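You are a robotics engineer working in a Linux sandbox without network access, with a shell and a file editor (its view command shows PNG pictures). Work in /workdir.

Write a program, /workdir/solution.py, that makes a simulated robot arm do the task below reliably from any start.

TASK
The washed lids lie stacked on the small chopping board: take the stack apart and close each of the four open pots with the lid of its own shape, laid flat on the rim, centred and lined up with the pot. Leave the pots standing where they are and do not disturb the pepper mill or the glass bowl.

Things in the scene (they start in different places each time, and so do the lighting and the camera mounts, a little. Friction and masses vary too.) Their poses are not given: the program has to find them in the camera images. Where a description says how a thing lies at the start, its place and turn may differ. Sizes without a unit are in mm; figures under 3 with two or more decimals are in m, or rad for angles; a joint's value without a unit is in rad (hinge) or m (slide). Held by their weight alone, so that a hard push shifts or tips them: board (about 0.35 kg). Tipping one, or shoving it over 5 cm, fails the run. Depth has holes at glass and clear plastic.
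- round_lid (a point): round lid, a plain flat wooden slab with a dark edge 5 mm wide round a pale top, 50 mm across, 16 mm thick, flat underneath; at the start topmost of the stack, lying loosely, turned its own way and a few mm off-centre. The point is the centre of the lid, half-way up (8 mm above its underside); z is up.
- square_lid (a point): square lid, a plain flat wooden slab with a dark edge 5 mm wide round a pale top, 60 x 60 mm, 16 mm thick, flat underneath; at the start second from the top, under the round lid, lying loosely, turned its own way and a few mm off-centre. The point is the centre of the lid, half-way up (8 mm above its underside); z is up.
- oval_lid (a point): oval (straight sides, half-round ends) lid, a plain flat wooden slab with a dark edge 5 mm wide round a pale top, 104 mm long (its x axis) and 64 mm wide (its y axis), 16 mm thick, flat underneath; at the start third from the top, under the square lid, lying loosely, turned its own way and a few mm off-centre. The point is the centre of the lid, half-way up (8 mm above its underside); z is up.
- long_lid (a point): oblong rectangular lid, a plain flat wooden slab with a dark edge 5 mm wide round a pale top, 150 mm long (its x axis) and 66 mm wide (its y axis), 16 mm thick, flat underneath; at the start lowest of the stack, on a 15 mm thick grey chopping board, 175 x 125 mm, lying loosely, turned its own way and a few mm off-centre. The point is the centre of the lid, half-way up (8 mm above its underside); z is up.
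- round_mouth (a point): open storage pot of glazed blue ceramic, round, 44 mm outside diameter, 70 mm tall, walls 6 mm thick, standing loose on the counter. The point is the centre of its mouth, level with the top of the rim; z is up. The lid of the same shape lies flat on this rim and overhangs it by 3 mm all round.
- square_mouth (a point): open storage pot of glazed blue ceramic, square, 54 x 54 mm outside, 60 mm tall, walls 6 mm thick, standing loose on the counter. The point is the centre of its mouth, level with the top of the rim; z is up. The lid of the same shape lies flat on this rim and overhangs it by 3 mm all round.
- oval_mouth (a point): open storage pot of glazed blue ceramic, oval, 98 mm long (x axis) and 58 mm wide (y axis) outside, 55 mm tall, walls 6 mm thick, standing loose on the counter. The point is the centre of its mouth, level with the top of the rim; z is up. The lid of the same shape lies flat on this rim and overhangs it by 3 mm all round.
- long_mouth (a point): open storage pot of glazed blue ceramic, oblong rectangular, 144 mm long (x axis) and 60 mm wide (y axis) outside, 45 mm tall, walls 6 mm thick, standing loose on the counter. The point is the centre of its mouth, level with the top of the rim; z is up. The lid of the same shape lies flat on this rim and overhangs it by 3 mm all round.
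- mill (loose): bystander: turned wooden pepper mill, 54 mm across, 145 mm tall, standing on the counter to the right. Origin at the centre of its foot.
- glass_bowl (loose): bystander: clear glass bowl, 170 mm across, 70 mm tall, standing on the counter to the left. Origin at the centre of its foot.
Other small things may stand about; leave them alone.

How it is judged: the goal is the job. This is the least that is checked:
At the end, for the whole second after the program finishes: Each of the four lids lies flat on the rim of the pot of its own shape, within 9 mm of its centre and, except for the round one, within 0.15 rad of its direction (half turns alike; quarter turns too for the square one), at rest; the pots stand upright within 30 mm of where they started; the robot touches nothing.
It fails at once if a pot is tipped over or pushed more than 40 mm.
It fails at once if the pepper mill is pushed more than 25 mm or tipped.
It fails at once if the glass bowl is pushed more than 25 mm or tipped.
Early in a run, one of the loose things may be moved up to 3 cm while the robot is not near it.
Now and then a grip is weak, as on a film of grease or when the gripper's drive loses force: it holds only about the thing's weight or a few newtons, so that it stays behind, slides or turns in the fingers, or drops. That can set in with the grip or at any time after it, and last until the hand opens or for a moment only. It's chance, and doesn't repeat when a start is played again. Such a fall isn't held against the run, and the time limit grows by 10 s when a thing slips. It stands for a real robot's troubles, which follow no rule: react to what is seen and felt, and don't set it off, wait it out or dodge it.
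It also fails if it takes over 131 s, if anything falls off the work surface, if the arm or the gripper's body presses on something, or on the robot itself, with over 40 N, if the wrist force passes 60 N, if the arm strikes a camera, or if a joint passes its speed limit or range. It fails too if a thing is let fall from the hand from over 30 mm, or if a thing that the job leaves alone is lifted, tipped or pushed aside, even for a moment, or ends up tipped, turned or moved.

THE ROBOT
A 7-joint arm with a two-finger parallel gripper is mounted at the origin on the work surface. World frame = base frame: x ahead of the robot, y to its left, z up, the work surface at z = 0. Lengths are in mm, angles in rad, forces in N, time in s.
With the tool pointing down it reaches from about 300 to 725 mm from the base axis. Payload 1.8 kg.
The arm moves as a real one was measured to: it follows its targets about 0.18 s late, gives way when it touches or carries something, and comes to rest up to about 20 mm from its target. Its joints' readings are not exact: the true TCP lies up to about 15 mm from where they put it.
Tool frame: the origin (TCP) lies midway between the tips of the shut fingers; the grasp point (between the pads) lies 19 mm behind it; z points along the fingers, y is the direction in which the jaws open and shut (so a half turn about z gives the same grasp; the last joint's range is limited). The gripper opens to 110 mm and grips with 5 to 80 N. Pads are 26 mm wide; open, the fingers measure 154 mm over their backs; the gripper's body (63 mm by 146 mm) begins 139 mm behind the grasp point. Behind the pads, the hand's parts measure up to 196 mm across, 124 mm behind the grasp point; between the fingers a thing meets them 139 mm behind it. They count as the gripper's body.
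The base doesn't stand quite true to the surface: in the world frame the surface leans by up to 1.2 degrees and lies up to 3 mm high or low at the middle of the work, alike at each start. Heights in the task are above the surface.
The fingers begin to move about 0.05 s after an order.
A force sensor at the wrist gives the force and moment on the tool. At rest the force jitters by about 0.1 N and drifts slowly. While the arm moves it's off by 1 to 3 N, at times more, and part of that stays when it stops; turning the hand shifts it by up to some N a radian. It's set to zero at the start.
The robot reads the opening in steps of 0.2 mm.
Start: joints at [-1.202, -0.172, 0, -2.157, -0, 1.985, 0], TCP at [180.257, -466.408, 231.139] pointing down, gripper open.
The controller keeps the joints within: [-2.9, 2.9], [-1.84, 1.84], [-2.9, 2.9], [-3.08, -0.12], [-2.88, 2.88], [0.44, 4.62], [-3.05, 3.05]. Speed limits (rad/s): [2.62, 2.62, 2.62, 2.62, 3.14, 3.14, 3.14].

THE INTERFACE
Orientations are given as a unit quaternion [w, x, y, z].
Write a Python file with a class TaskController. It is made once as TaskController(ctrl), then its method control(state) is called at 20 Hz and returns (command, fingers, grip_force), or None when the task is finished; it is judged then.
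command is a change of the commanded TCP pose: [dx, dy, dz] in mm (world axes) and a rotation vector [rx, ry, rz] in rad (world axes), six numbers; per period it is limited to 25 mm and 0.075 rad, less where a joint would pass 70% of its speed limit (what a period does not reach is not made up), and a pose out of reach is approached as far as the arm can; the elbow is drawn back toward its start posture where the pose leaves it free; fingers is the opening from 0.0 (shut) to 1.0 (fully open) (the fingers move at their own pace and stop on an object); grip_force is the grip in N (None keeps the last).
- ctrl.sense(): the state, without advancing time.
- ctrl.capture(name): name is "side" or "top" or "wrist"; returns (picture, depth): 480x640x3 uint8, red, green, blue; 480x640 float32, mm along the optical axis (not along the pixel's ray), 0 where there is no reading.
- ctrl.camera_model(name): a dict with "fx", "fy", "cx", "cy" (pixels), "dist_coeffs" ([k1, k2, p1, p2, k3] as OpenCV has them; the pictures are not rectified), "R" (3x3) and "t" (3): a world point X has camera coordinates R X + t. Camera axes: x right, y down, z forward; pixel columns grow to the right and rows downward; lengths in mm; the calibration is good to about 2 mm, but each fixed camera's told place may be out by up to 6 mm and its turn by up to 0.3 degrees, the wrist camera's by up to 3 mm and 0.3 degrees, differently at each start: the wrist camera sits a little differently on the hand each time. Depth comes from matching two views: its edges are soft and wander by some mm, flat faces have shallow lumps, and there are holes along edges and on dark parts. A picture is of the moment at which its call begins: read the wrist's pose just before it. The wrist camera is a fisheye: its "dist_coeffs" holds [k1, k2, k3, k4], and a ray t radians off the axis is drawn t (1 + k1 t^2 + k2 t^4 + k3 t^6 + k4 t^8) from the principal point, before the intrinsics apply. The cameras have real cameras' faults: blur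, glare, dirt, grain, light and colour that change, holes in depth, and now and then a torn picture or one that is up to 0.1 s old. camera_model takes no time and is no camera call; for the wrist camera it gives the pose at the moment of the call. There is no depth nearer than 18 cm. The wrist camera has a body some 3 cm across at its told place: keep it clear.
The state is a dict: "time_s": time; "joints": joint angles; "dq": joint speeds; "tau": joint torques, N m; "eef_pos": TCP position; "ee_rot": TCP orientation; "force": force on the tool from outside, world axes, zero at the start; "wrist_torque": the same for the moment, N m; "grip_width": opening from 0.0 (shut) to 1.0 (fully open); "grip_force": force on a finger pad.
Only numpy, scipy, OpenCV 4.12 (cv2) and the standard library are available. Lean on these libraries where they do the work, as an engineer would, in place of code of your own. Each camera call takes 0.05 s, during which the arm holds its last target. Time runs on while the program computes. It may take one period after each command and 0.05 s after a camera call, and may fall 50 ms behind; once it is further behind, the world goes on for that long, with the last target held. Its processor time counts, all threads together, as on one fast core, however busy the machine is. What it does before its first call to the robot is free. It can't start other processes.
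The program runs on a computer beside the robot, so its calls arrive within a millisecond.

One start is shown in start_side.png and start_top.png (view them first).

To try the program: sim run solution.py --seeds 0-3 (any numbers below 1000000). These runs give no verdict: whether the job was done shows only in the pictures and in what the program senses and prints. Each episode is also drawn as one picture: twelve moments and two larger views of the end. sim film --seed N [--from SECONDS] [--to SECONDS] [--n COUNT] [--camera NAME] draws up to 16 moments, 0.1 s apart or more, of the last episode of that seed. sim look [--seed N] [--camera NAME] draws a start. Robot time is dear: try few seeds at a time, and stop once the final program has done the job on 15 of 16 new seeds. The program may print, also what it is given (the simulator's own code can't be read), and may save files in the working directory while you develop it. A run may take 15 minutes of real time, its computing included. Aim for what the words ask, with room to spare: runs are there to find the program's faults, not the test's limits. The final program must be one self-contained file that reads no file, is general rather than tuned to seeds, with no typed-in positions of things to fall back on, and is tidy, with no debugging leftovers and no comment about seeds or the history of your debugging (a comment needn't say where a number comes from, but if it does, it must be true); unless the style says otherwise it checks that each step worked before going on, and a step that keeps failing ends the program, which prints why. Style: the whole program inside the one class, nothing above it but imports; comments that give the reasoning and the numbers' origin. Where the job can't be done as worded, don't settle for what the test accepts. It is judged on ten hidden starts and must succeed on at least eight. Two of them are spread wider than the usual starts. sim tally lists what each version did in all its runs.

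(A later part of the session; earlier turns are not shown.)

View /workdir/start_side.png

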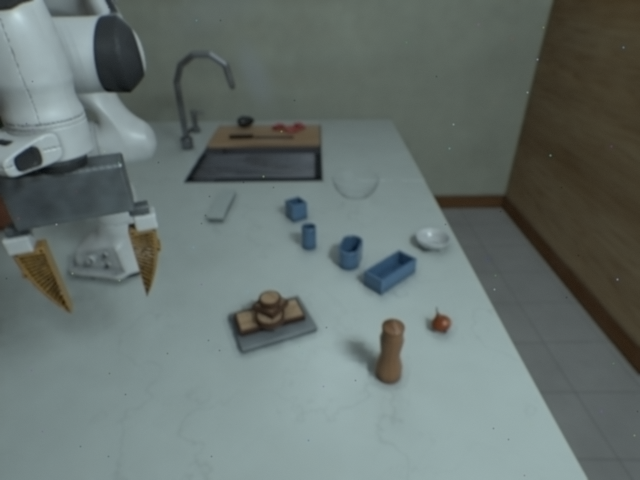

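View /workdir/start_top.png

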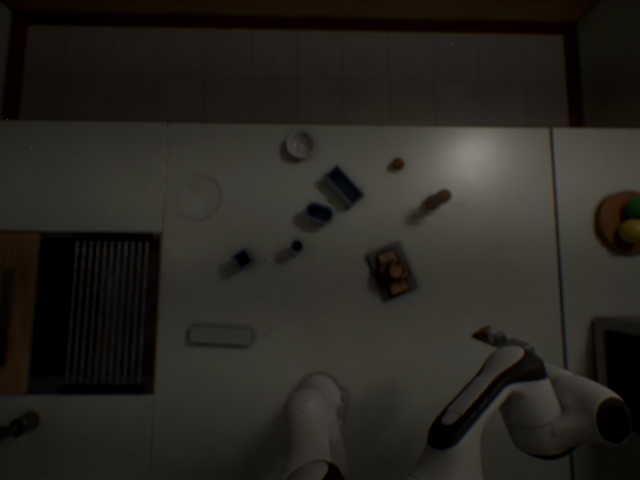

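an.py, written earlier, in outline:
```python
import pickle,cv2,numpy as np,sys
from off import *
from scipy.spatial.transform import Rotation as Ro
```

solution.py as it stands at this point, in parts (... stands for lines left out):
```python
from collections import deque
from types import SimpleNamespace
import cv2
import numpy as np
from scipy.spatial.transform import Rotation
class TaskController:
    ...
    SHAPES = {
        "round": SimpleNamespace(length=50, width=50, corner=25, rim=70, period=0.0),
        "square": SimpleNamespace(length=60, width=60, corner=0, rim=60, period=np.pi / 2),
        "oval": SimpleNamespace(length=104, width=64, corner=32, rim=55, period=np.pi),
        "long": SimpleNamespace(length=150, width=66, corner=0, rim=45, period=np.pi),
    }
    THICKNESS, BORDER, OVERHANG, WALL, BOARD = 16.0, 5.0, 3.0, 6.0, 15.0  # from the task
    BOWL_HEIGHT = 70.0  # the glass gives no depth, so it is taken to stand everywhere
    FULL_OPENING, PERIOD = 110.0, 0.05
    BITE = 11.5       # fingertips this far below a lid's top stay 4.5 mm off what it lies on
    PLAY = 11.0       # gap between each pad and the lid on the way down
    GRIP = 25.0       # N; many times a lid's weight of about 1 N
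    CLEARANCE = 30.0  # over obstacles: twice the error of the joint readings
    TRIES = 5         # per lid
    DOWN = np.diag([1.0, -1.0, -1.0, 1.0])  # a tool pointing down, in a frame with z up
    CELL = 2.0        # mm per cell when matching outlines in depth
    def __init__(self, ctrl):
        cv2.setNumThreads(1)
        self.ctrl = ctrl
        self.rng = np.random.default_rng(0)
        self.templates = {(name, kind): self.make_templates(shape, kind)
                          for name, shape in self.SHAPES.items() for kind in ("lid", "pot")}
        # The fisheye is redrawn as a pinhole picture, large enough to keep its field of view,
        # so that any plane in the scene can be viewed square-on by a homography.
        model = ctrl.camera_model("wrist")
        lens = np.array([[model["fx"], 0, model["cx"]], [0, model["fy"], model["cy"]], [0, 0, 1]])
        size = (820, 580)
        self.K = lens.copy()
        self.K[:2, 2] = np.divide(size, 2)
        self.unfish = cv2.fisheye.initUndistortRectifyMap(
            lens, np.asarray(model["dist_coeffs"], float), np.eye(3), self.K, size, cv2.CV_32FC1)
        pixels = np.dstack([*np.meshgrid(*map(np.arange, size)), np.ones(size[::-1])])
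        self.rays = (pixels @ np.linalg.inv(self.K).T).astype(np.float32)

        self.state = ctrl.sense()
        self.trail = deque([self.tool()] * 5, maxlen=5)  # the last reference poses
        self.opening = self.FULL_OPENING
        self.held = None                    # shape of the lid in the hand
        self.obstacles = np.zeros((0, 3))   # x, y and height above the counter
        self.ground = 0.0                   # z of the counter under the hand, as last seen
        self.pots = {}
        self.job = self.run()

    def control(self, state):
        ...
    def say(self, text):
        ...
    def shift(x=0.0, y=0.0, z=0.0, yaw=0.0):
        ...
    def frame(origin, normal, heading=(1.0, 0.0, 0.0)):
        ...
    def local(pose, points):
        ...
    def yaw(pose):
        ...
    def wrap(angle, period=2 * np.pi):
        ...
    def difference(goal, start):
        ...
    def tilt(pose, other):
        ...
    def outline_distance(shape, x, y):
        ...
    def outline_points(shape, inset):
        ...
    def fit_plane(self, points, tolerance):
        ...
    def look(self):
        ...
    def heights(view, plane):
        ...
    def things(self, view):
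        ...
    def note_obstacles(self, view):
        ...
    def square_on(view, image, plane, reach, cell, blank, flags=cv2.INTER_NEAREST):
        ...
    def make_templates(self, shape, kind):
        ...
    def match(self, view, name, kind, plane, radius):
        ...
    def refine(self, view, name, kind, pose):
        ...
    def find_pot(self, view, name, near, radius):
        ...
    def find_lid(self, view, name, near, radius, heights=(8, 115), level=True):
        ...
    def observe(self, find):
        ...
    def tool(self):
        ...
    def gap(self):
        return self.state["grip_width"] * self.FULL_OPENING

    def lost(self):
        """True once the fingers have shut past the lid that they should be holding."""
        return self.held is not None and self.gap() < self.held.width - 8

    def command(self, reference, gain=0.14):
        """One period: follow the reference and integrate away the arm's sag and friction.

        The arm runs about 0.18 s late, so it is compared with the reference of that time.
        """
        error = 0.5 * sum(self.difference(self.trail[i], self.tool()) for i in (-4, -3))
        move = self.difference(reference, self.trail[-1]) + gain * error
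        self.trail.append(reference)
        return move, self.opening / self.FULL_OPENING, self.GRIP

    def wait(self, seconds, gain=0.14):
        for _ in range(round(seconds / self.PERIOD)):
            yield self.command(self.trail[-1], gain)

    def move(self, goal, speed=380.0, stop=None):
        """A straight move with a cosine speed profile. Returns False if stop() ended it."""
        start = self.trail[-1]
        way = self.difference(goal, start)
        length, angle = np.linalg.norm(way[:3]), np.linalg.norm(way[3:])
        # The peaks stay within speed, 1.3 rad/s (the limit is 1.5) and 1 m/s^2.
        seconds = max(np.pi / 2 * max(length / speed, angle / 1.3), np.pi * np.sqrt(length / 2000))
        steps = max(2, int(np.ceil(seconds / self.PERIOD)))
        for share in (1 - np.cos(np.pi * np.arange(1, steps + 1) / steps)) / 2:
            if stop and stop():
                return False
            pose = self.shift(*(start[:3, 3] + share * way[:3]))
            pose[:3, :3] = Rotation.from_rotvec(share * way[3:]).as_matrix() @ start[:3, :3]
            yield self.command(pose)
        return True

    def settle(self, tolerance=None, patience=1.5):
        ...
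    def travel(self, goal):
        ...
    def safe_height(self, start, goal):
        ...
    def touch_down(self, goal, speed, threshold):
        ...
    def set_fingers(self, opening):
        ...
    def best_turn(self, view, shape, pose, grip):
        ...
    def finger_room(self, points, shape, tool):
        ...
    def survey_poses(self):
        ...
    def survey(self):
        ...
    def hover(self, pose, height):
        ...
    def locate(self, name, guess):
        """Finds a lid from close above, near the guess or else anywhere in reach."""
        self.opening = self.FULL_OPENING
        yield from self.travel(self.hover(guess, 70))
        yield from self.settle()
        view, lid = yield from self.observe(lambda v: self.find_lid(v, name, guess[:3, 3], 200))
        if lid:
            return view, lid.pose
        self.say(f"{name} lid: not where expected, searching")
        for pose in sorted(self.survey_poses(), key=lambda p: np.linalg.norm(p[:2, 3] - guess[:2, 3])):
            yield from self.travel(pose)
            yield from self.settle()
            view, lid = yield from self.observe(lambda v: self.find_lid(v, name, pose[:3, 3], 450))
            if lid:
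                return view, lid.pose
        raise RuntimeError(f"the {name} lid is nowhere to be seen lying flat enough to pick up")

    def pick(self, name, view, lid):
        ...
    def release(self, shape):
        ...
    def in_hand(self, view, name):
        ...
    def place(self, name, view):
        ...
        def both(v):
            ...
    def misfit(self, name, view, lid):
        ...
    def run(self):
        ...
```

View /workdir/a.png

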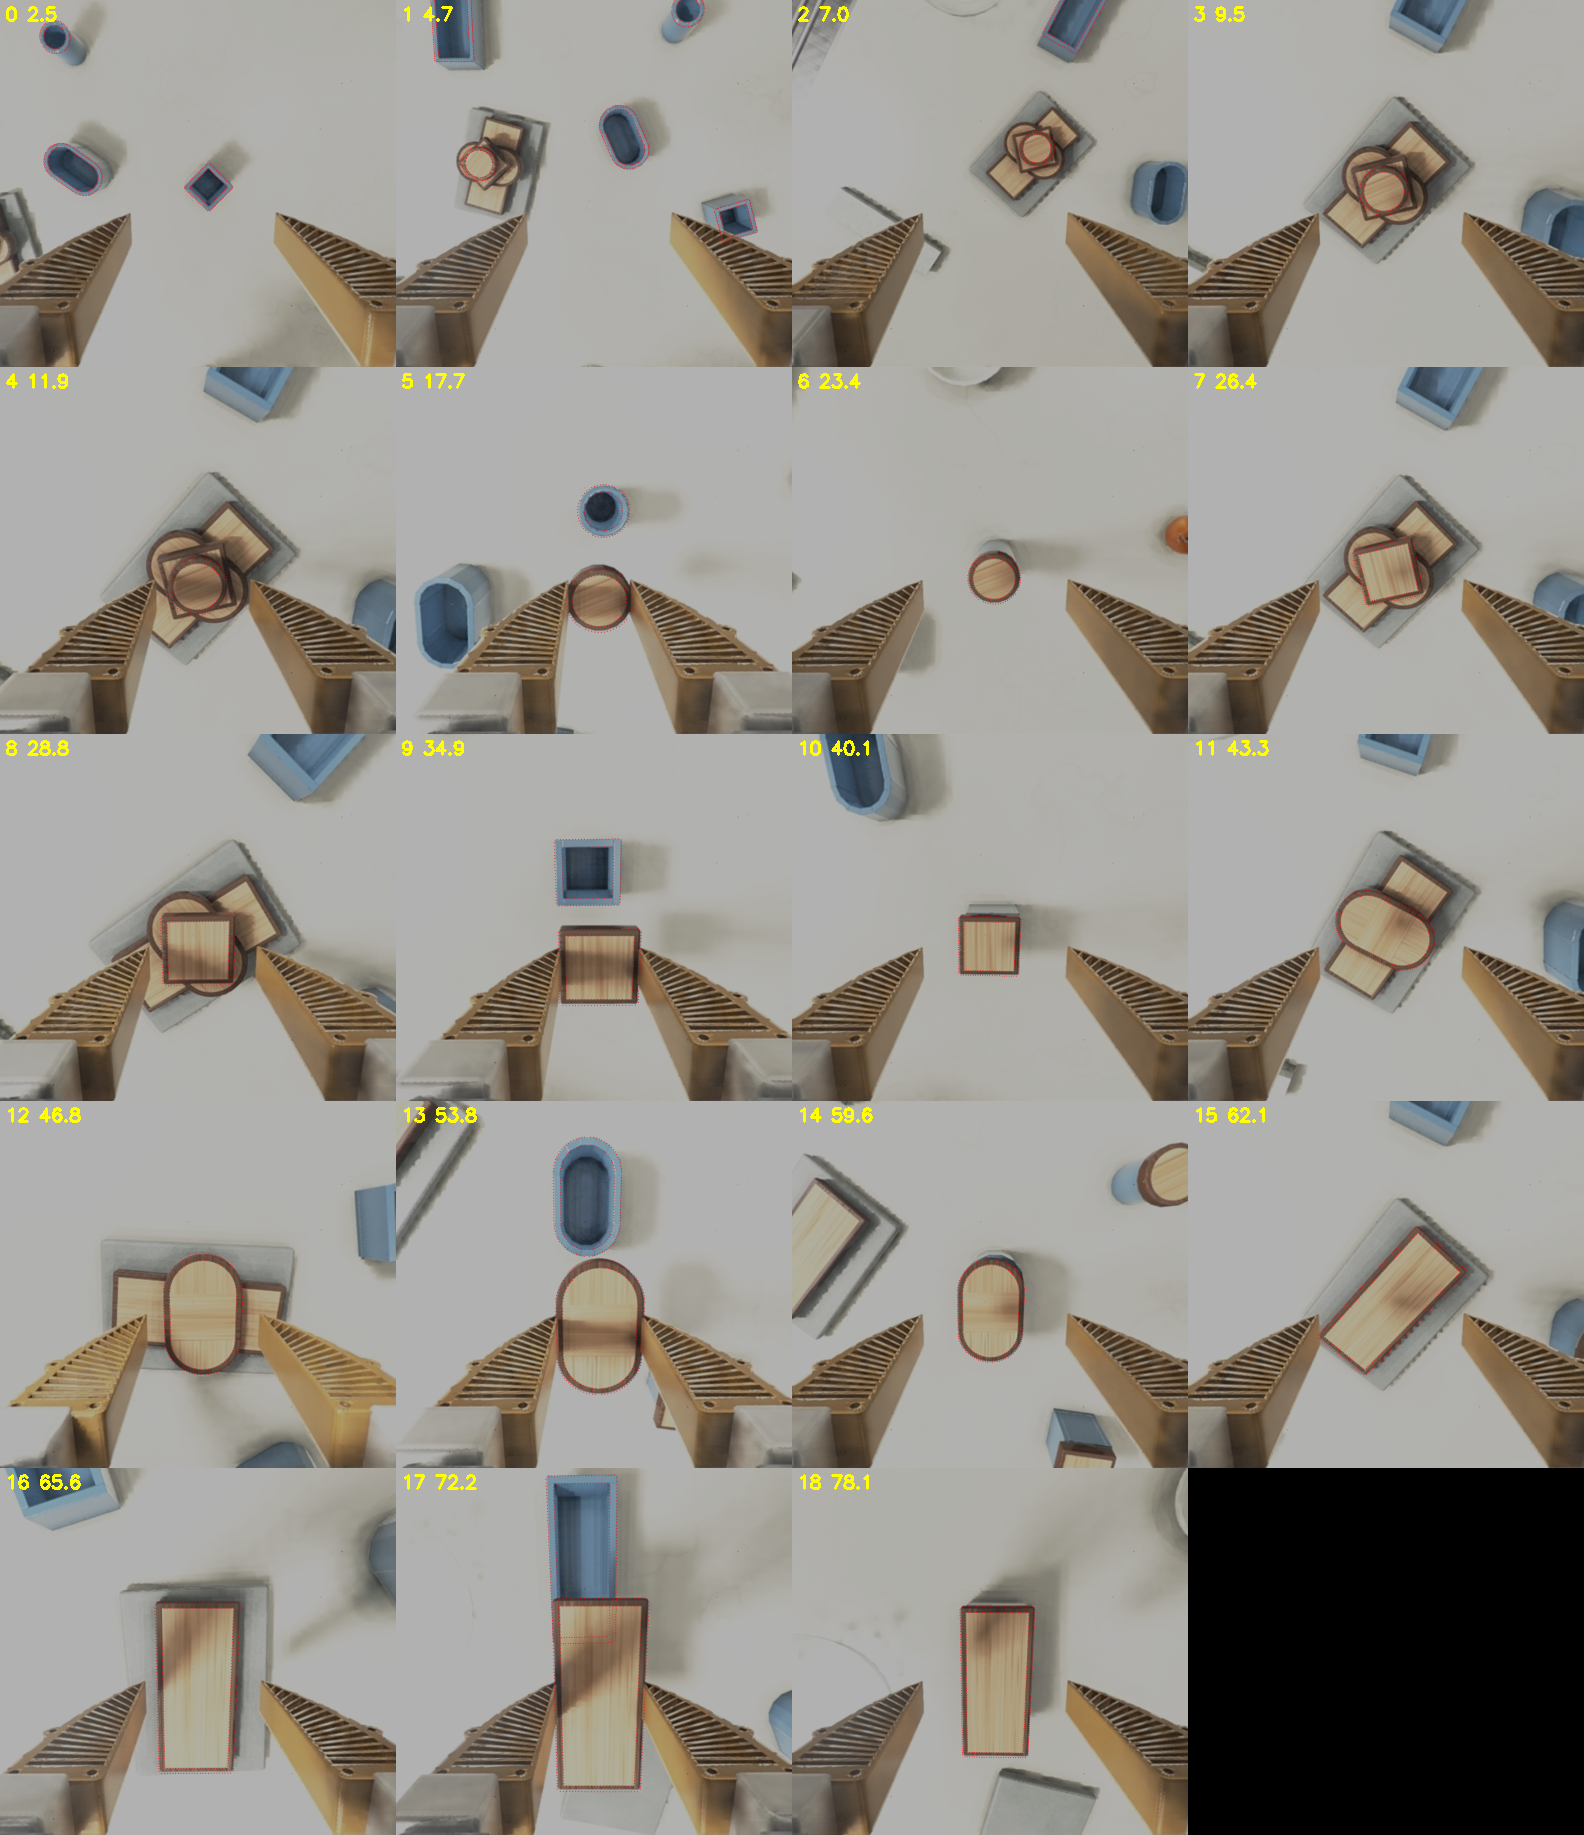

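```bash
cd /workdir; cat > idn.py <<'E'
from an import *
DH=[(0,333,0),(0,0,-1),(0,316,1),(82.5,0,1),(-82.5,384,-1),(0,0,1),(88,0,1)]
def fk(q):
    M=np.eye(4);F=[]
    for (a,d,al),th in zip(DH,q):
        A=np.eye(4);A[:3,:3]=Ro.from_euler('x',al*np.pi/2).as_matrix();A[0,3]=a
        M=M@A@T.shift(z=d,yaw=th);F.append(M)
    return F
def jac(q,p):
    return np.array([np.r_[np.cross(f[:3,2],p-f[:3,3]),f[:3,2]] for f in fk(q)]).T
def data(n):
    D,c,t=load(n);L=D['log'];t.state=L[0][0];cmd=t.tool();out=[]
    for st,ref,r,ph in L[:-1]:
        t.state=st;tool=t.tool();X=np.linalg.inv(fk(st['joints'])[-1])@tool
        m=r[0].copy();m[:3]*=min(1,25/(1e-9+np.linalg.norm(m[:3])));m[3:]*=min(1,.075/(1e-9+np.linalg.norm(m[3:])))
        cmd=cmd.copy();cmd[:3,3]+=m[:3];cmd[:3,:3]=Ro.from_rotvec(m[3:]).as_matrix()@cmd[:3,:3]
        q=st['joints'].copy()
        for i in range(3):
            P=fk(q)[-1]@X;q+=np.linalg.pinv(jac(q,P[:3,3]))@t.difference(cmd,P)
        out.append(np.r_[st['time_s'],st['joints'],q,st['dq'],st['tau']])
    print(X.round(3));return np.array(out)
if __name__=='__main__':
    o=data(sys.argv[1]);np.save('o.npy',o)
    tt,q,qc,dq=o[:,0],o[:,1:8],o[:,8:15],o[:,15:22]
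    im=np.full((7*220,1600,3),255,'u1')
    k=(tt>43)&(tt<59)
    for j in range(7):
        y0=110+220*j;cv2.line(im,(0,y0),(1600,y0),(0,0,0))
        for y in (-.02,-.01,.01,.02): cv2.line(im,(0,y0-int(y*4000)),(1600,y0-int(y*4000)),(220,220,220))
        for v,col in ((qc[:,j]-q[:,j],(0,0,255)),(dq[:,j]*.18,(255,0,0))):
            cv2.polylines(im,[np.c_[(tt[k]-43)*100,y0-np.clip(v[k]*4000,-108,108)].astype('i4')],False,col)
        for d in (0,1,2):
            e=np.roll(qc[:,j],d)-q[:,j];A=np.c_[dq[:,j],np.tanh(dq[:,j]/.01),np.gradient(dq[:,j],tt),np.ones(len(e))];mv=abs(dq[:,j])>.02
            cc=np.linalg.lstsq(A[mv],e[mv],rcond=None)[0];print(j+1,d,cc.round(4),(e-A@cc)[mv].std().round(4))
    cv2.imwrite('a.png',im)
E
python3 idn.py 5234
```

View /workdir/a.png

```text
[[  1.   -0.   -0.    0. ]
 [  0.    1.   -0.   -0. ]
 [  0.    0.    1.  348.3]
 [  0.    0.    0.    1. ]]
1 0 [ 0.1866 -0.0065  0.0222 -0.0007] 0.0101
1 1 [ 0.1436 -0.0067  0.0158 -0.0007] 0.0102
1 2 [ 0.0982 -0.0066  0.0112 -0.0007] 0.0105
2 0 [ 0.2453  0.0163  0.0377 -0.0045] 0.0147
2 1 [ 0.2156  0.0155  0.0278 -0.0048] 0.0118
2 2 [ 0.1802  0.0148  0.0186 -0.0049] 0.0103
3 0 [ 0.2656 -0.0107  0.0163  0.0022] 0.0124
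3 1 [ 0.2211 -0.0107  0.0088  0.0022] 0.0123
3 2 [ 0.173  -0.0105  0.003   0.0022] 0.0123
4 0 [0.2707 0.0168 0.0322 0.0041] 0.0166
4 1 [0.2385 0.0157 0.0217 0.0038] 0.0134
4 2 [0.1998 0.0149 0.0121 0.0035] 0.0119
5 0 [ 0.213   0.0137  0.0134 -0.0007] 0.0092
5 1 [ 0.1721  0.0137  0.0068 -0.0006] 0.0093
5 2 [ 0.1256  0.0137  0.0013 -0.0005] 0.0095
6 0 [ 0.197   0.0224  0.0225 -0.011 ] 0.0118
6 1 [ 0.1686  0.0213  0.0157 -0.0109] 0.0098
6 2 [ 0.1327  0.0206  0.0091 -0.0109] 0.009
7 0 [0.2133 0.0249 0.0205 0.0038] 0.0126
7 1 [0.1707 0.0246 0.0121 0.0038] 0.0116
7 2 [0.1246 0.0245 0.005  0.0038] 0.0114
```

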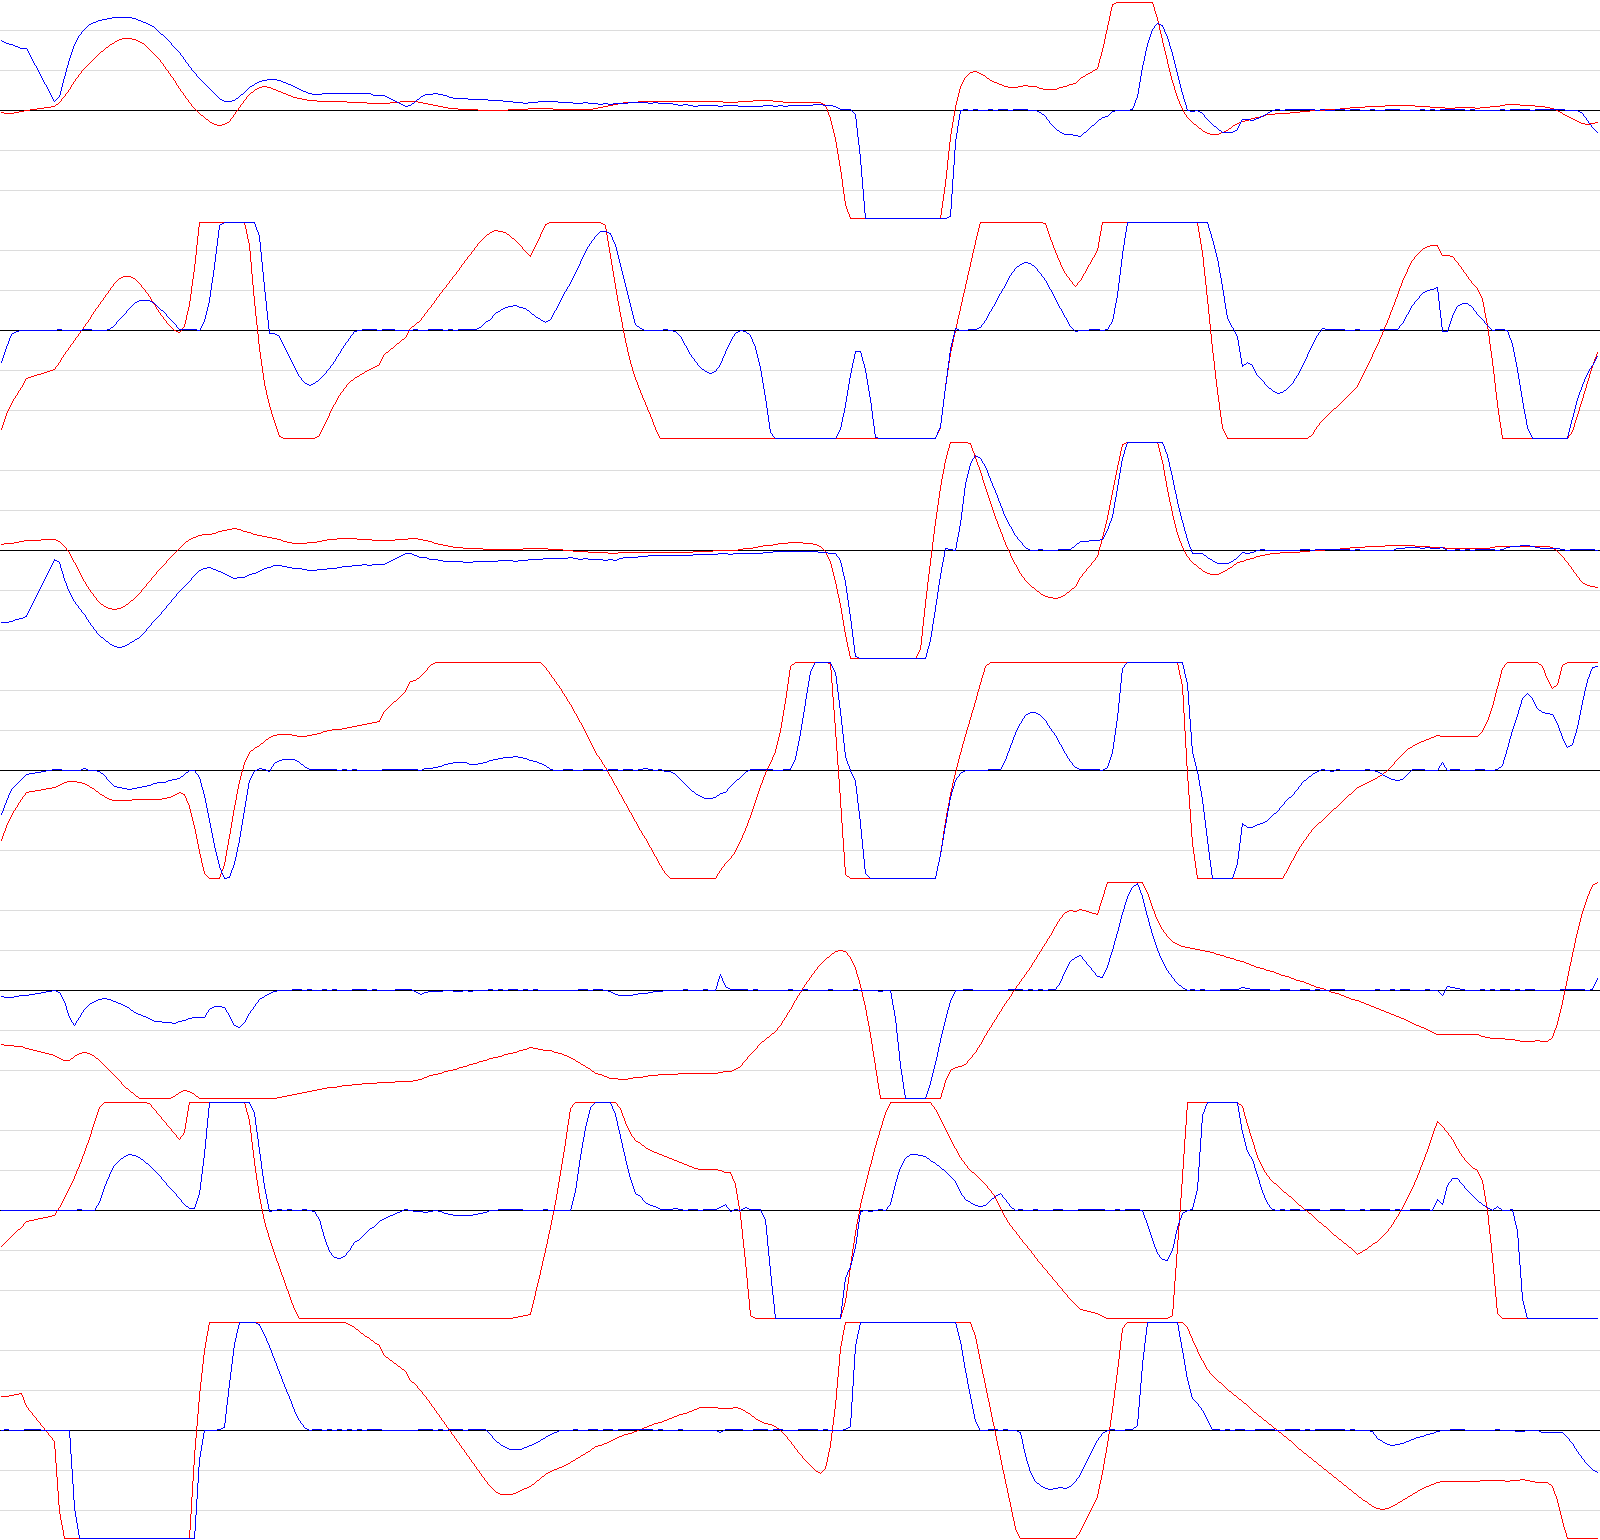

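```bash
cd /workdir; cat > idn2.py <<'E'
from idn import *
o=np.load('o.npy');tt,q,qc,dq,tau=o[:,0],o[:,1:8],o[:,8:15],o[:,15:22],o[:,22:]
ok=np.ones(len(tt),bool)
for i in np.where(np.diff(tt)>.051)[0]: ok[max(0,i-1):i+5]=False
# gravity basis
G=[];Js=[]
for x in q:
    F=fk(x);cols=[]
    for i,f in enumerate(F):
        for k in range(4):
            v=f[:3,k] if k<3 else f[:3,3]/1000
            cols.append([np.cross(F[j][:3,2],v-(F[j][:3,3]/1000 if k==3 else 0))[2] if j<=i else 0 for j in range(7)])
    G.append(np.array(cols).T);J=jac(x,(F[-1]@[0,0,107,1])[:3]);J[:3]/=1000;Js.append(J)
G=np.array(G);Js=np.array(Js)
JL=np.einsum('nij,nik->njk',Js[:,:3],Js[:,:3]);JR=np.einsum('nij,nik->njk',Js[:,3:],Js[:,3:])
N=np.array([np.linalg.svd(J)[2][-1] for J in Js])
for d in (1,1.5,2,2.5,3):
    e=(np.roll(qc,int(d),0)*(1-d%1)+np.roll(qc,int(d)+1,0)*(d%1))-q
    mv=lambda A,v:np.einsum('njk,nk->nj',A,v)[...,None]
    A=np.concatenate([np.eye(7)*e[:,None],mv(JL,e),mv(JR,e),-np.eye(7)*dq[:,None],-mv(JL,dq),-mv(JR,dq),G],2)[ok][:,[1,3,4,5,6]]
    y=tau[ok][:,[1,3,4,5,6]];c=np.linalg.lstsq(A.reshape(-1,A.shape[2]),y.ravel(),rcond=1e-7)[0]
    print(d,c[:9].round(1),c[9:18].round(1),(y-A@c).std(0).round(2))
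E
python3 idn2.py; python3 an.py 5234 t 44.6 45.9
```

```text
1 [ -0.    8.    0.    0.7  33.6  20.3  12.9 251.2   7.1] [ 0.   0.8  0.  -0.3  4.2  2.3  2.  30.5  1.4] [0.68 0.59 0.37 0.23 0.23]
1.5 [ -0.    4.8  -0.   -1.9  34.2  23.   15.1 279.    7.6] [ 0.  -0.1  0.  -0.9  3.5  2.6  2.1 31.3  1.4] [0.72 0.61 0.4  0.24 0.23]
2 [ -0.    0.1  -0.   -5.6  34.2  25.2  17.9 274.7   7.6] [ 0.  -1.3 -0.  -1.9  2.6  2.7  2.2 26.7  1.3] [0.83 0.68 0.46 0.28 0.24]
2.5 [  0.   -1.4  -0.   -6.8  34.3  26.8  18.8 271.5   7.6] [ 0.  -1.6  0.  -2.1  1.7  2.4  1.8 21.1  1.1] [0.9  0.72 0.47 0.28 0.25]
3 [ -0.   -2.5  -0.   -7.1  34.2  27.5  19.5 231.5   7. ] [ 0.  -1.9  0.  -2.2  0.8  2.   1.4 11.8  1. ] [1.02 0.78 0.47 0.28 0.25]
44.64 [452.8 171.1 114.3] [ 0.2 -0.3 -0.4] [  10.    3. -111.] [ 0.1 -1.8 -0.1] 86.1 0.0 pick/travel/move
44.69 [452.8 171.1 114.2] [ 0.1 -0.1 -0.9] [  9.   3. -80.] [-0.2 -1.1 -0.1] 86.1 0.0 pick/travel/move
44.74 [452.8 171.  114.1] [ 0.1  0.  -1.3] [  7.   3. -49.] [-0.7 -1.2 -0.7] 86.1 0.0 pick/travel/move
44.79 [452.7 171.  114.1] [ 0.   0.2 -1.5] [  6.   3. -16.] [-0.3 -1.  -0.4] 86.1 0.0 pick/travel/move
44.84 [452.7 171.  112.9] [-0.1  0.3 -0.5] [ 4.  3. 13.] [-0.7 -0.5 -0.3] 86.1 0.0 pick/travel/move
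44.89 [452.7 171.  109.4] [-0.1  0.4  3. ] [ 3.  3. 34.] [-0.1 -0.8  0.4] 86.1 0.0 pick/travel/move
44.94 [452.7 171.  104. ] [-0.1  0.5  8.4] [ 1.  2. 47.] [-0.3 -0.8 -0.2] 86.1 0.0 pick/travel/move
44.99 [452.7 171.   97.2] [-0.1  0.5 15.2] [ 0.  2. 54.] [-0.3 -0.9  0.3] 86.1 0.0 pick/travel/move
45.04 [452.7 171.   89.6] [ 0.1  0.5 22.4] [-1.  0. 57.] [-0.2 -0.9  0.9] 86.1 0.0 pick/travel/move
45.09 [452.7 171.   82. ] [ 0.3  0.6 28.7] [-1. -2. 58.] [-0.7 -1.2  1.1] 86.1 0.0 pick/travel/move
45.14 [452.7 171.   75.2] [ 0.7  0.6 33.1] [-0. -4. 59.] [-1.1 -1.1  1.8] 86.1 0.0 pick/travel/move
45.19 [452.7 171.   69.8] [ 0.9  0.5 34.4] [ 0. -6. 60.] [-0.4 -1.4  1.3] 86.1 0.0 pick/travel/move
45.24 [452.7 171.   66.3] [ 1.1  0.3 32.2] [ 1. -7. 60.] [-1.1 -1.5  1.6] 86.1 0.0 pick/travel/move
45.29 [452.7 171.   65.1] [ 1.1 -0.2 26.4] [ 2. -7. 59.] [-1.3  0.1  0.7] 86.1 0.0 pick/travel/move
45.34 [452.7 171.   65.1] [ 0.9 -0.8 18.5] [ 2. -6. 55.] [-0.1 -0.4  0.3] 86.1 0.0 pick/settle
45.39 [452.7 171.   65.1] [ 0.4 -1.4 10.3] [ 2. -4. 49.] [-0.4 -1.1 -0.3] 86.1 0.0 pick/settle
45.44 [452.7 171.   65.1] [-0.3 -1.9  2.7] [ 1. -1. 42.] [-0.9 -1.5 -1.2] 86.1 0.0 pick/settle
45.49 [452.7 171.   65.1] [-1.  -2.2 -3.8] [ 0.  3. 35.] [-0.9 -2.1 -0.9] 86.1 0.0 pick/settle
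45.54 [452.7 171.   65.1] [-1.6 -2.2 -8.8] [-0.  7. 28.] [-0.5 -1.9 -1.4] 86.1 0.0 pick/settle
45.59 [452.7 171.   65.1] [ -2.1  -2.1 -12.3] [-1. 10. 22.] [-0.4 -1.1 -1. ] 86.1 0.0 pick/settle
45.64 [452.7 171.   65.1] [ -2.5  -1.9 -14.3] [-1. 11. 16.] [-0.4 -0.5 -1. ] 86.1 0.0 pick/settle
45.69 [452.7 171.   65.1] [ -2.8  -1.6 -14.9] [-2. 12. 11.] [-1.1 -1.1 -0.6] 86.1 0.0 pick/settle
45.74 [452.7 171.   65.1] [ -2.7  -1.1 -14.7] [-2. 11.  7.] [-0.6 -0.8  0.1] 86.1 0.0 pick/settle
45.79 [452.7 171.   65.1] [ -2.5  -0.5 -14.3] [-1. 10.  3.] [-0.8 -1.   0.2] 86.1 0.0 pick/settle
45.84 [452.7 171.   65.1] [ -2.    0.1 -13.7] [-1.  9.  1.] [-0.6 -1.   0. ] 86.1 0.0 pick/settle
45.89 [452.7 171.   65.1] [ -1.3   0.7 -12.7] [-0.  6. -1.] [-0.6 -1.3 -0.4] 86.1 0.0 pick/settle
```

```bash
cd /workdir; cat > sur.py <<'E'
import numpy as np, itertools
def run(a,c,dl,b,kp,kd,ki,fb,amp,T,lag=3):
    n=50;r=amp*(1-np.cos(np.pi*np.clip(np.arange(-6,n)*.05/T,0,1)))/2
    q=v=0.;I=0.;hist=[-.5*b]*200;I=-.5*b;ep=0;Q=[]
    for k in range(6,n+6):
        e=r[k-lag]-q;de=(r[k-lag+1]-r[k-lag-1])/.1-v
        I+=ki*.05*e
        vd=(r[k-1]-r[k-2])/.05+4*e
        u=r[k]+kp*e+kd*de+I+fb*np.clip(vd/.015,-1,1);Q.append(e)
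        for s in range(10):
            hist.append(u);f=hist[-1-int(dl/.005)]-q-c*v
            vn=v+.005*f/a;fr=.005*b/a;v=np.sign(vn)*max(0,abs(vn)-fr);q+=v*.005
    Q=np.array(Q)*500;m=int(T/.05)+lag
    return abs(Q).max(),abs(Q[m+6:]).max(),np.ptp(Q[-10:])
P=[(.03,.22,.03,.018),(.02,.15,.06,.012),(.008,.17,.06,.025),(.045,.25,.04,.018)]
res=[]
for kp,kd,ki,fb in itertools.product((0,1,1.5,2,3),(0,.1,.2,.3),(2.8,5,8),(0,.008)):
    R=np.array([run(*p,kp,kd,ki,fb,amp,T) for p in P for amp,T in ((.1,.6),(.6,1.4),(.01,.3),(.03,.9))])
    res.append((R[:,1].mean(),kp,kd,ki,fb,R.mean(0).round(1),R.max(0).round(1)))
print(res[0]);res.sort(key=lambda x:x[0])
for x in res[:14]:print(x[1:])
print()
for x in [x for x in res if x[4]==0][:8]:print(x[1:])
E
python3 sur.py
```

```text
(np.float64(16.338444958833588), 0, 0, 2.8, 0, array([23. , 16.3, 10.2]), array([82.8, 74.9, 77.9]))
(3, 0.2, 8, 0.008, array([7.6, 1.5, 0.2]), array([18.4,  4.1,  1.1]))
(3, 0.2, 2.8, 0.008, array([7.9, 1.8, 0.2]), array([19.7,  5.4,  1.2]))
(3, 0.2, 5, 0.008, array([7.8, 1.9, 0.3]), array([19.1,  5.5,  1.8]))
(3, 0.2, 2.8, 0, array([9. , 2.6, 0.4]), array([20.9,  7.4,  1.6]))
(3, 0.2, 8, 0, array([8.4, 2.6, 0.6]), array([19.7,  6.1,  3.9]))
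(3, 0.1, 2.8, 0.008, array([8.9, 2.8, 1.5]), array([22.3, 11.6, 19.7]))
(2, 0.2, 8, 0.008, array([8.2, 2.8, 0.4]), array([21.1,  9.4,  3.2]))
(3, 0.2, 5, 0, array([8.7, 2.9, 0.5]), array([20.4,  7.7,  2.4]))
(2, 0.2, 2.8, 0.008, array([8.9, 2.9, 0.5]), array([23.6, 10.5,  2.5]))
(3, 0.1, 2.8, 0, array([10.,  3.,  1.]), array([23.8,  9. , 11.7]))
(2, 0.2, 5, 0.008, array([8.6, 3.1, 0.7]), array([22.4,  9.9,  4.3]))
(2, 0.1, 2.8, 0.008, array([10.1,  3.2,  0.2]), array([26.8, 10.1,  1.8]))
(2, 0.1, 8, 0.008, array([9.7, 3.3, 0.6]), array([24.1, 13.1,  3.8]))
(1.5, 0.2, 8, 0.008, array([8.7, 3.3, 0.5]), array([23. , 12.4,  4.4]))

(3, 0.2, 2.8, 0, array([9. , 2.6, 0.4]), array([20.9,  7.4,  1.6]))
(3, 0.2, 8, 0, array([8.4, 2.6, 0.6]), array([19.7,  6.1,  3.9]))
(3, 0.2, 5, 0, array([8.7, 2.9, 0.5]), array([20.4,  7.7,  2.4]))
(3, 0.1, 2.8, 0, array([10.,  3.,  1.]), array([23.8,  9. , 11.7]))
(3, 0.1, 5, 0, array([10. ,  3.7,  2. ]), array([23. , 15. , 25.6]))
(2, 0.2, 2.8, 0, array([10.1,  4. ,  0.9]), array([25.1, 12.7,  3.4]))
(2, 0.2, 8, 0, array([9.3, 4. , 0.8]), array([22.5, 11.7,  5.2]))
(2, 0.1, 2.8, 0, array([11.4,  4.1,  0.5]), array([28.5, 12.6,  2.7]))
```

```bash
cd /workdir; python3 - <<'E'
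s=open('solution.py').read()
a=s.index('    def command(self');b=s.index('    def move(self')
s=s[:a]+'''    def command(self, reference, integrate=True):
        """One period: follow the reference, with a PID trim on the measured pose.

        Friction leaves each joint about 0.02 rad short of its target, some 10 mm at the TCP,
        and the soft arm overshoots. It runs about three periods late, so it is compared with
        the reference of that time.
        """
        kp, ki, kd = self.GAINS
        error = self.difference(self.trail[-3], self.tool())
        if integrate:
            self.integral += ki * self.PERIOD * error
        trim = kp * error + self.integral + kd * (error - self.error) / self.PERIOD
        advance = self.difference(reference, self.trail[-1])
        move = advance + trim - self.trim
        # What exceeds the limits of one period is kept for the next.
        for part, limit in ((move[:3], 25.0), (move[3:], 0.075)):
            part *= min(1.0, limit / (np.linalg.norm(part) + 1e-12))
        self.trim, self.error = self.trim + move - advance, error
        self.trail.append(reference)
        return move, self.opening / self.FULL_OPENING, self.GRIP

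    def wait(self, seconds):
        for _ in range(round(seconds / self.PERIOD)):
            yield self.command(self.trail[-1])

'''+s[b:]
s=s.replace("gain=0)","integrate=False)")
s=s.replace("        self.opening = self.FULL_OPENING\n        self.held","        self.error, self.integral, self.trim = np.zeros((3, 6))\n        self.opening = self.FULL_OPENING\n        self.held")
s=s.replace("    TRIES = 5 ","    GAINS = 2.5, 5.0, 0.2\n    TRIES = 5 ")
open('solution.py','w').write(s)
E
cat > t1.py <<'E'

class TaskController(TaskController):
    def run(s):
        s.look()
        s.GAINS=(1.5,4,.15)
        P=lambda x,y,z,w:s.shift(x,y,z,w)@s.DOWN
        yield from s.move(P(450,-100,260,0))
        for g in [(1.5,4,.15),(2.5,5,.2),(3.5,8,.25),(2.5,9,.12)]:
            s.GAINS=g;s.say(str(g))
            for p,sp in [(P(640,150,260,.8),380),(P(640,150,210,.8),380),(P(643,147,210,.8),380),(P(640,150,195,.8),25),(P(420,-100,240,0),380)]:
                n=len(s.log);yield from s.move(p,sp);m=len(s.log);yield from s.wait(1.0)
                E=[]
                for i in range(n+3,len(s.log)):
                    q=s.shift(*s.log[i][0]['eef_pos']);q[:3,:3]=Rotation.from_quat(s.log[i][0]['ee_rot'],scalar_first=True).as_matrix()
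                    E.append(s.difference(q,s.log[i-3][1])*[1,1,1,1000,1000,1000])
                E=np.array(E);k=m-n-3
                print(np.abs(E).max(0).round(1),np.linalg.norm(E[k+2::3,:3],axis=1).round(1),np.linalg.norm(E[k+2::3,3:],axis=1).round())
E
cat solution.py hook.py t1.py > dev.py; sim run dev.py --seeds 1
```

```text
seed 1: ran (40.95 s)
  peaks (forces smoothed over 0.04 s; joint_speed as a share of its limit): {'wrist_N': 13.33, 'joint_speed': 0.69}
  printed:
    [  1.9 s] (1.5, 4, 0.15)
    [29.  49.3 30.1 43.6 54.3 63.6] [28.5 35.9 24.5 29.  49.8 27.8] [44. 64. 29. 44. 30. 45.]
    [21.2 59.6 56.3 46.6 72.1 67.6] [63.8 44.2 57.2 34.8 46.2 53.9] [55. 15. 32. 38. 81. 45.]
    [16.2 64.3 40.1 42.4 54.2 59.4] [43.9 42.5 36.7 58.7 53.7 47.4] [40. 60. 54. 60. 42. 43.]
    [18.9 63.3 42.5 39.2 66.4 64.9] [31.8 60.4 46.3 53.7 55.8 32.9] [60. 53. 48. 29. 38. 52.]
    [60.5 72.9 38.2 39.  75.1 69.9] [58.2 22.3 18.  52.8 19.4 24.4] [48. 43. 44. 81. 28. 36.]
    [ 11.3 s] (2.5, 5, 0.2)
    [ 59.8  80.3  37.5  24.3 105.1 110.5] [22.5 65.8 50.  40.2 53.  26.5] [100.  90.  66.   2.  49.  82.]
    [44.2 49.5 73.1 30.1 81.3 64.5] [54.8 35.3 80.4 65.  40.9 62.3] [30. 87. 19. 61. 32. 67.]
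    [41.8 64.2 51.3 38.8 71.3 75.3] [63.1 47.6 72.1 72.4 37.8 69. ] [23. 81. 37. 61. 60. 57.]
    [40.9 75.5 45.4 47.6 78.4 71.8] [46.8 63.3 78.4 41.2 81.2 52.2] [60. 70. 70. 27. 80. 29.]
    [83.8 93.4 54.9 37.2 89.5 77.4] [71.6 87.3 35.7 44.9 15.8 74.4] [79. 35. 17. 68. 54. 76.]
    [ 20.8 s] (3.5, 8, 0.25)
    [ 76.  123.2  33.4  71.4 119.5 107.7] [ 28.2  66.  104.1  69.9  35.5  73.3] [ 61.  70. 119.  42. 102.  33.]
    [26.1 73.2 70.1 43.2 94.9 58.8] [51.  73.4 80.  57.  67.  69.8] [95. 18. 85. 32. 78. 43.]
    [ 28.3  83.6  63.4  69.7 118.2  28.1] [81.8 55.8 89.7 50.2 67.1 66.1] [ 51. 121.  38.  98.  48.  72.]
    [20.8 99.3 65.9 88.2 76.2 97.6] [49.6 58.9 77.3 82.5 56.3 88.6] [ 86.  27.  68.  52. 117.  46.]
    [ 68.2  85.2  61.   59.4  95.6 111.4] [83.5 77.7 48.9 18.5 53.2 88.1] [ 58.  30.  51.  77.  58. 130.]
    [ 30.2 s] (2.5, 9, 0.12)
    [ 97.3 137.3  63.3  83.9 168.6 167. ] [ 25.9  43.2 106.1 148.2 118.8  70.4] [117.  84.  98. 172.  66.  71.]
    [ 66.3  19.5 132.5  52.5 223.3  25.4] [ 55.6 105.4 136.3  80.1  12.8  72. ] [170. 214.  69. 147. 196.  88.]
    [64.9 43.2 95.3 38.7 84.5 61.8] [ 57.7  81.   43.5  66.4 113.4  72.3] [24. 86. 27. 96. 46. 83.]
    [49.8 81.4 84.2 36.5 91.  83.7] [84.1 78.6 51.4 83.2 85.1 62.8] [46. 38. 82. 77. 94. 85.]
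    [117.5 121.3  63.7  75.2  92.9 110.8] [ 99.6 149.3 122.3  66.3  19.8  82.3] [91. 17. 74. 54. 79. 55.]
    log 1972
seed 1 drawn, picture: /workdir/pics/film_3_1.png
1 run
```

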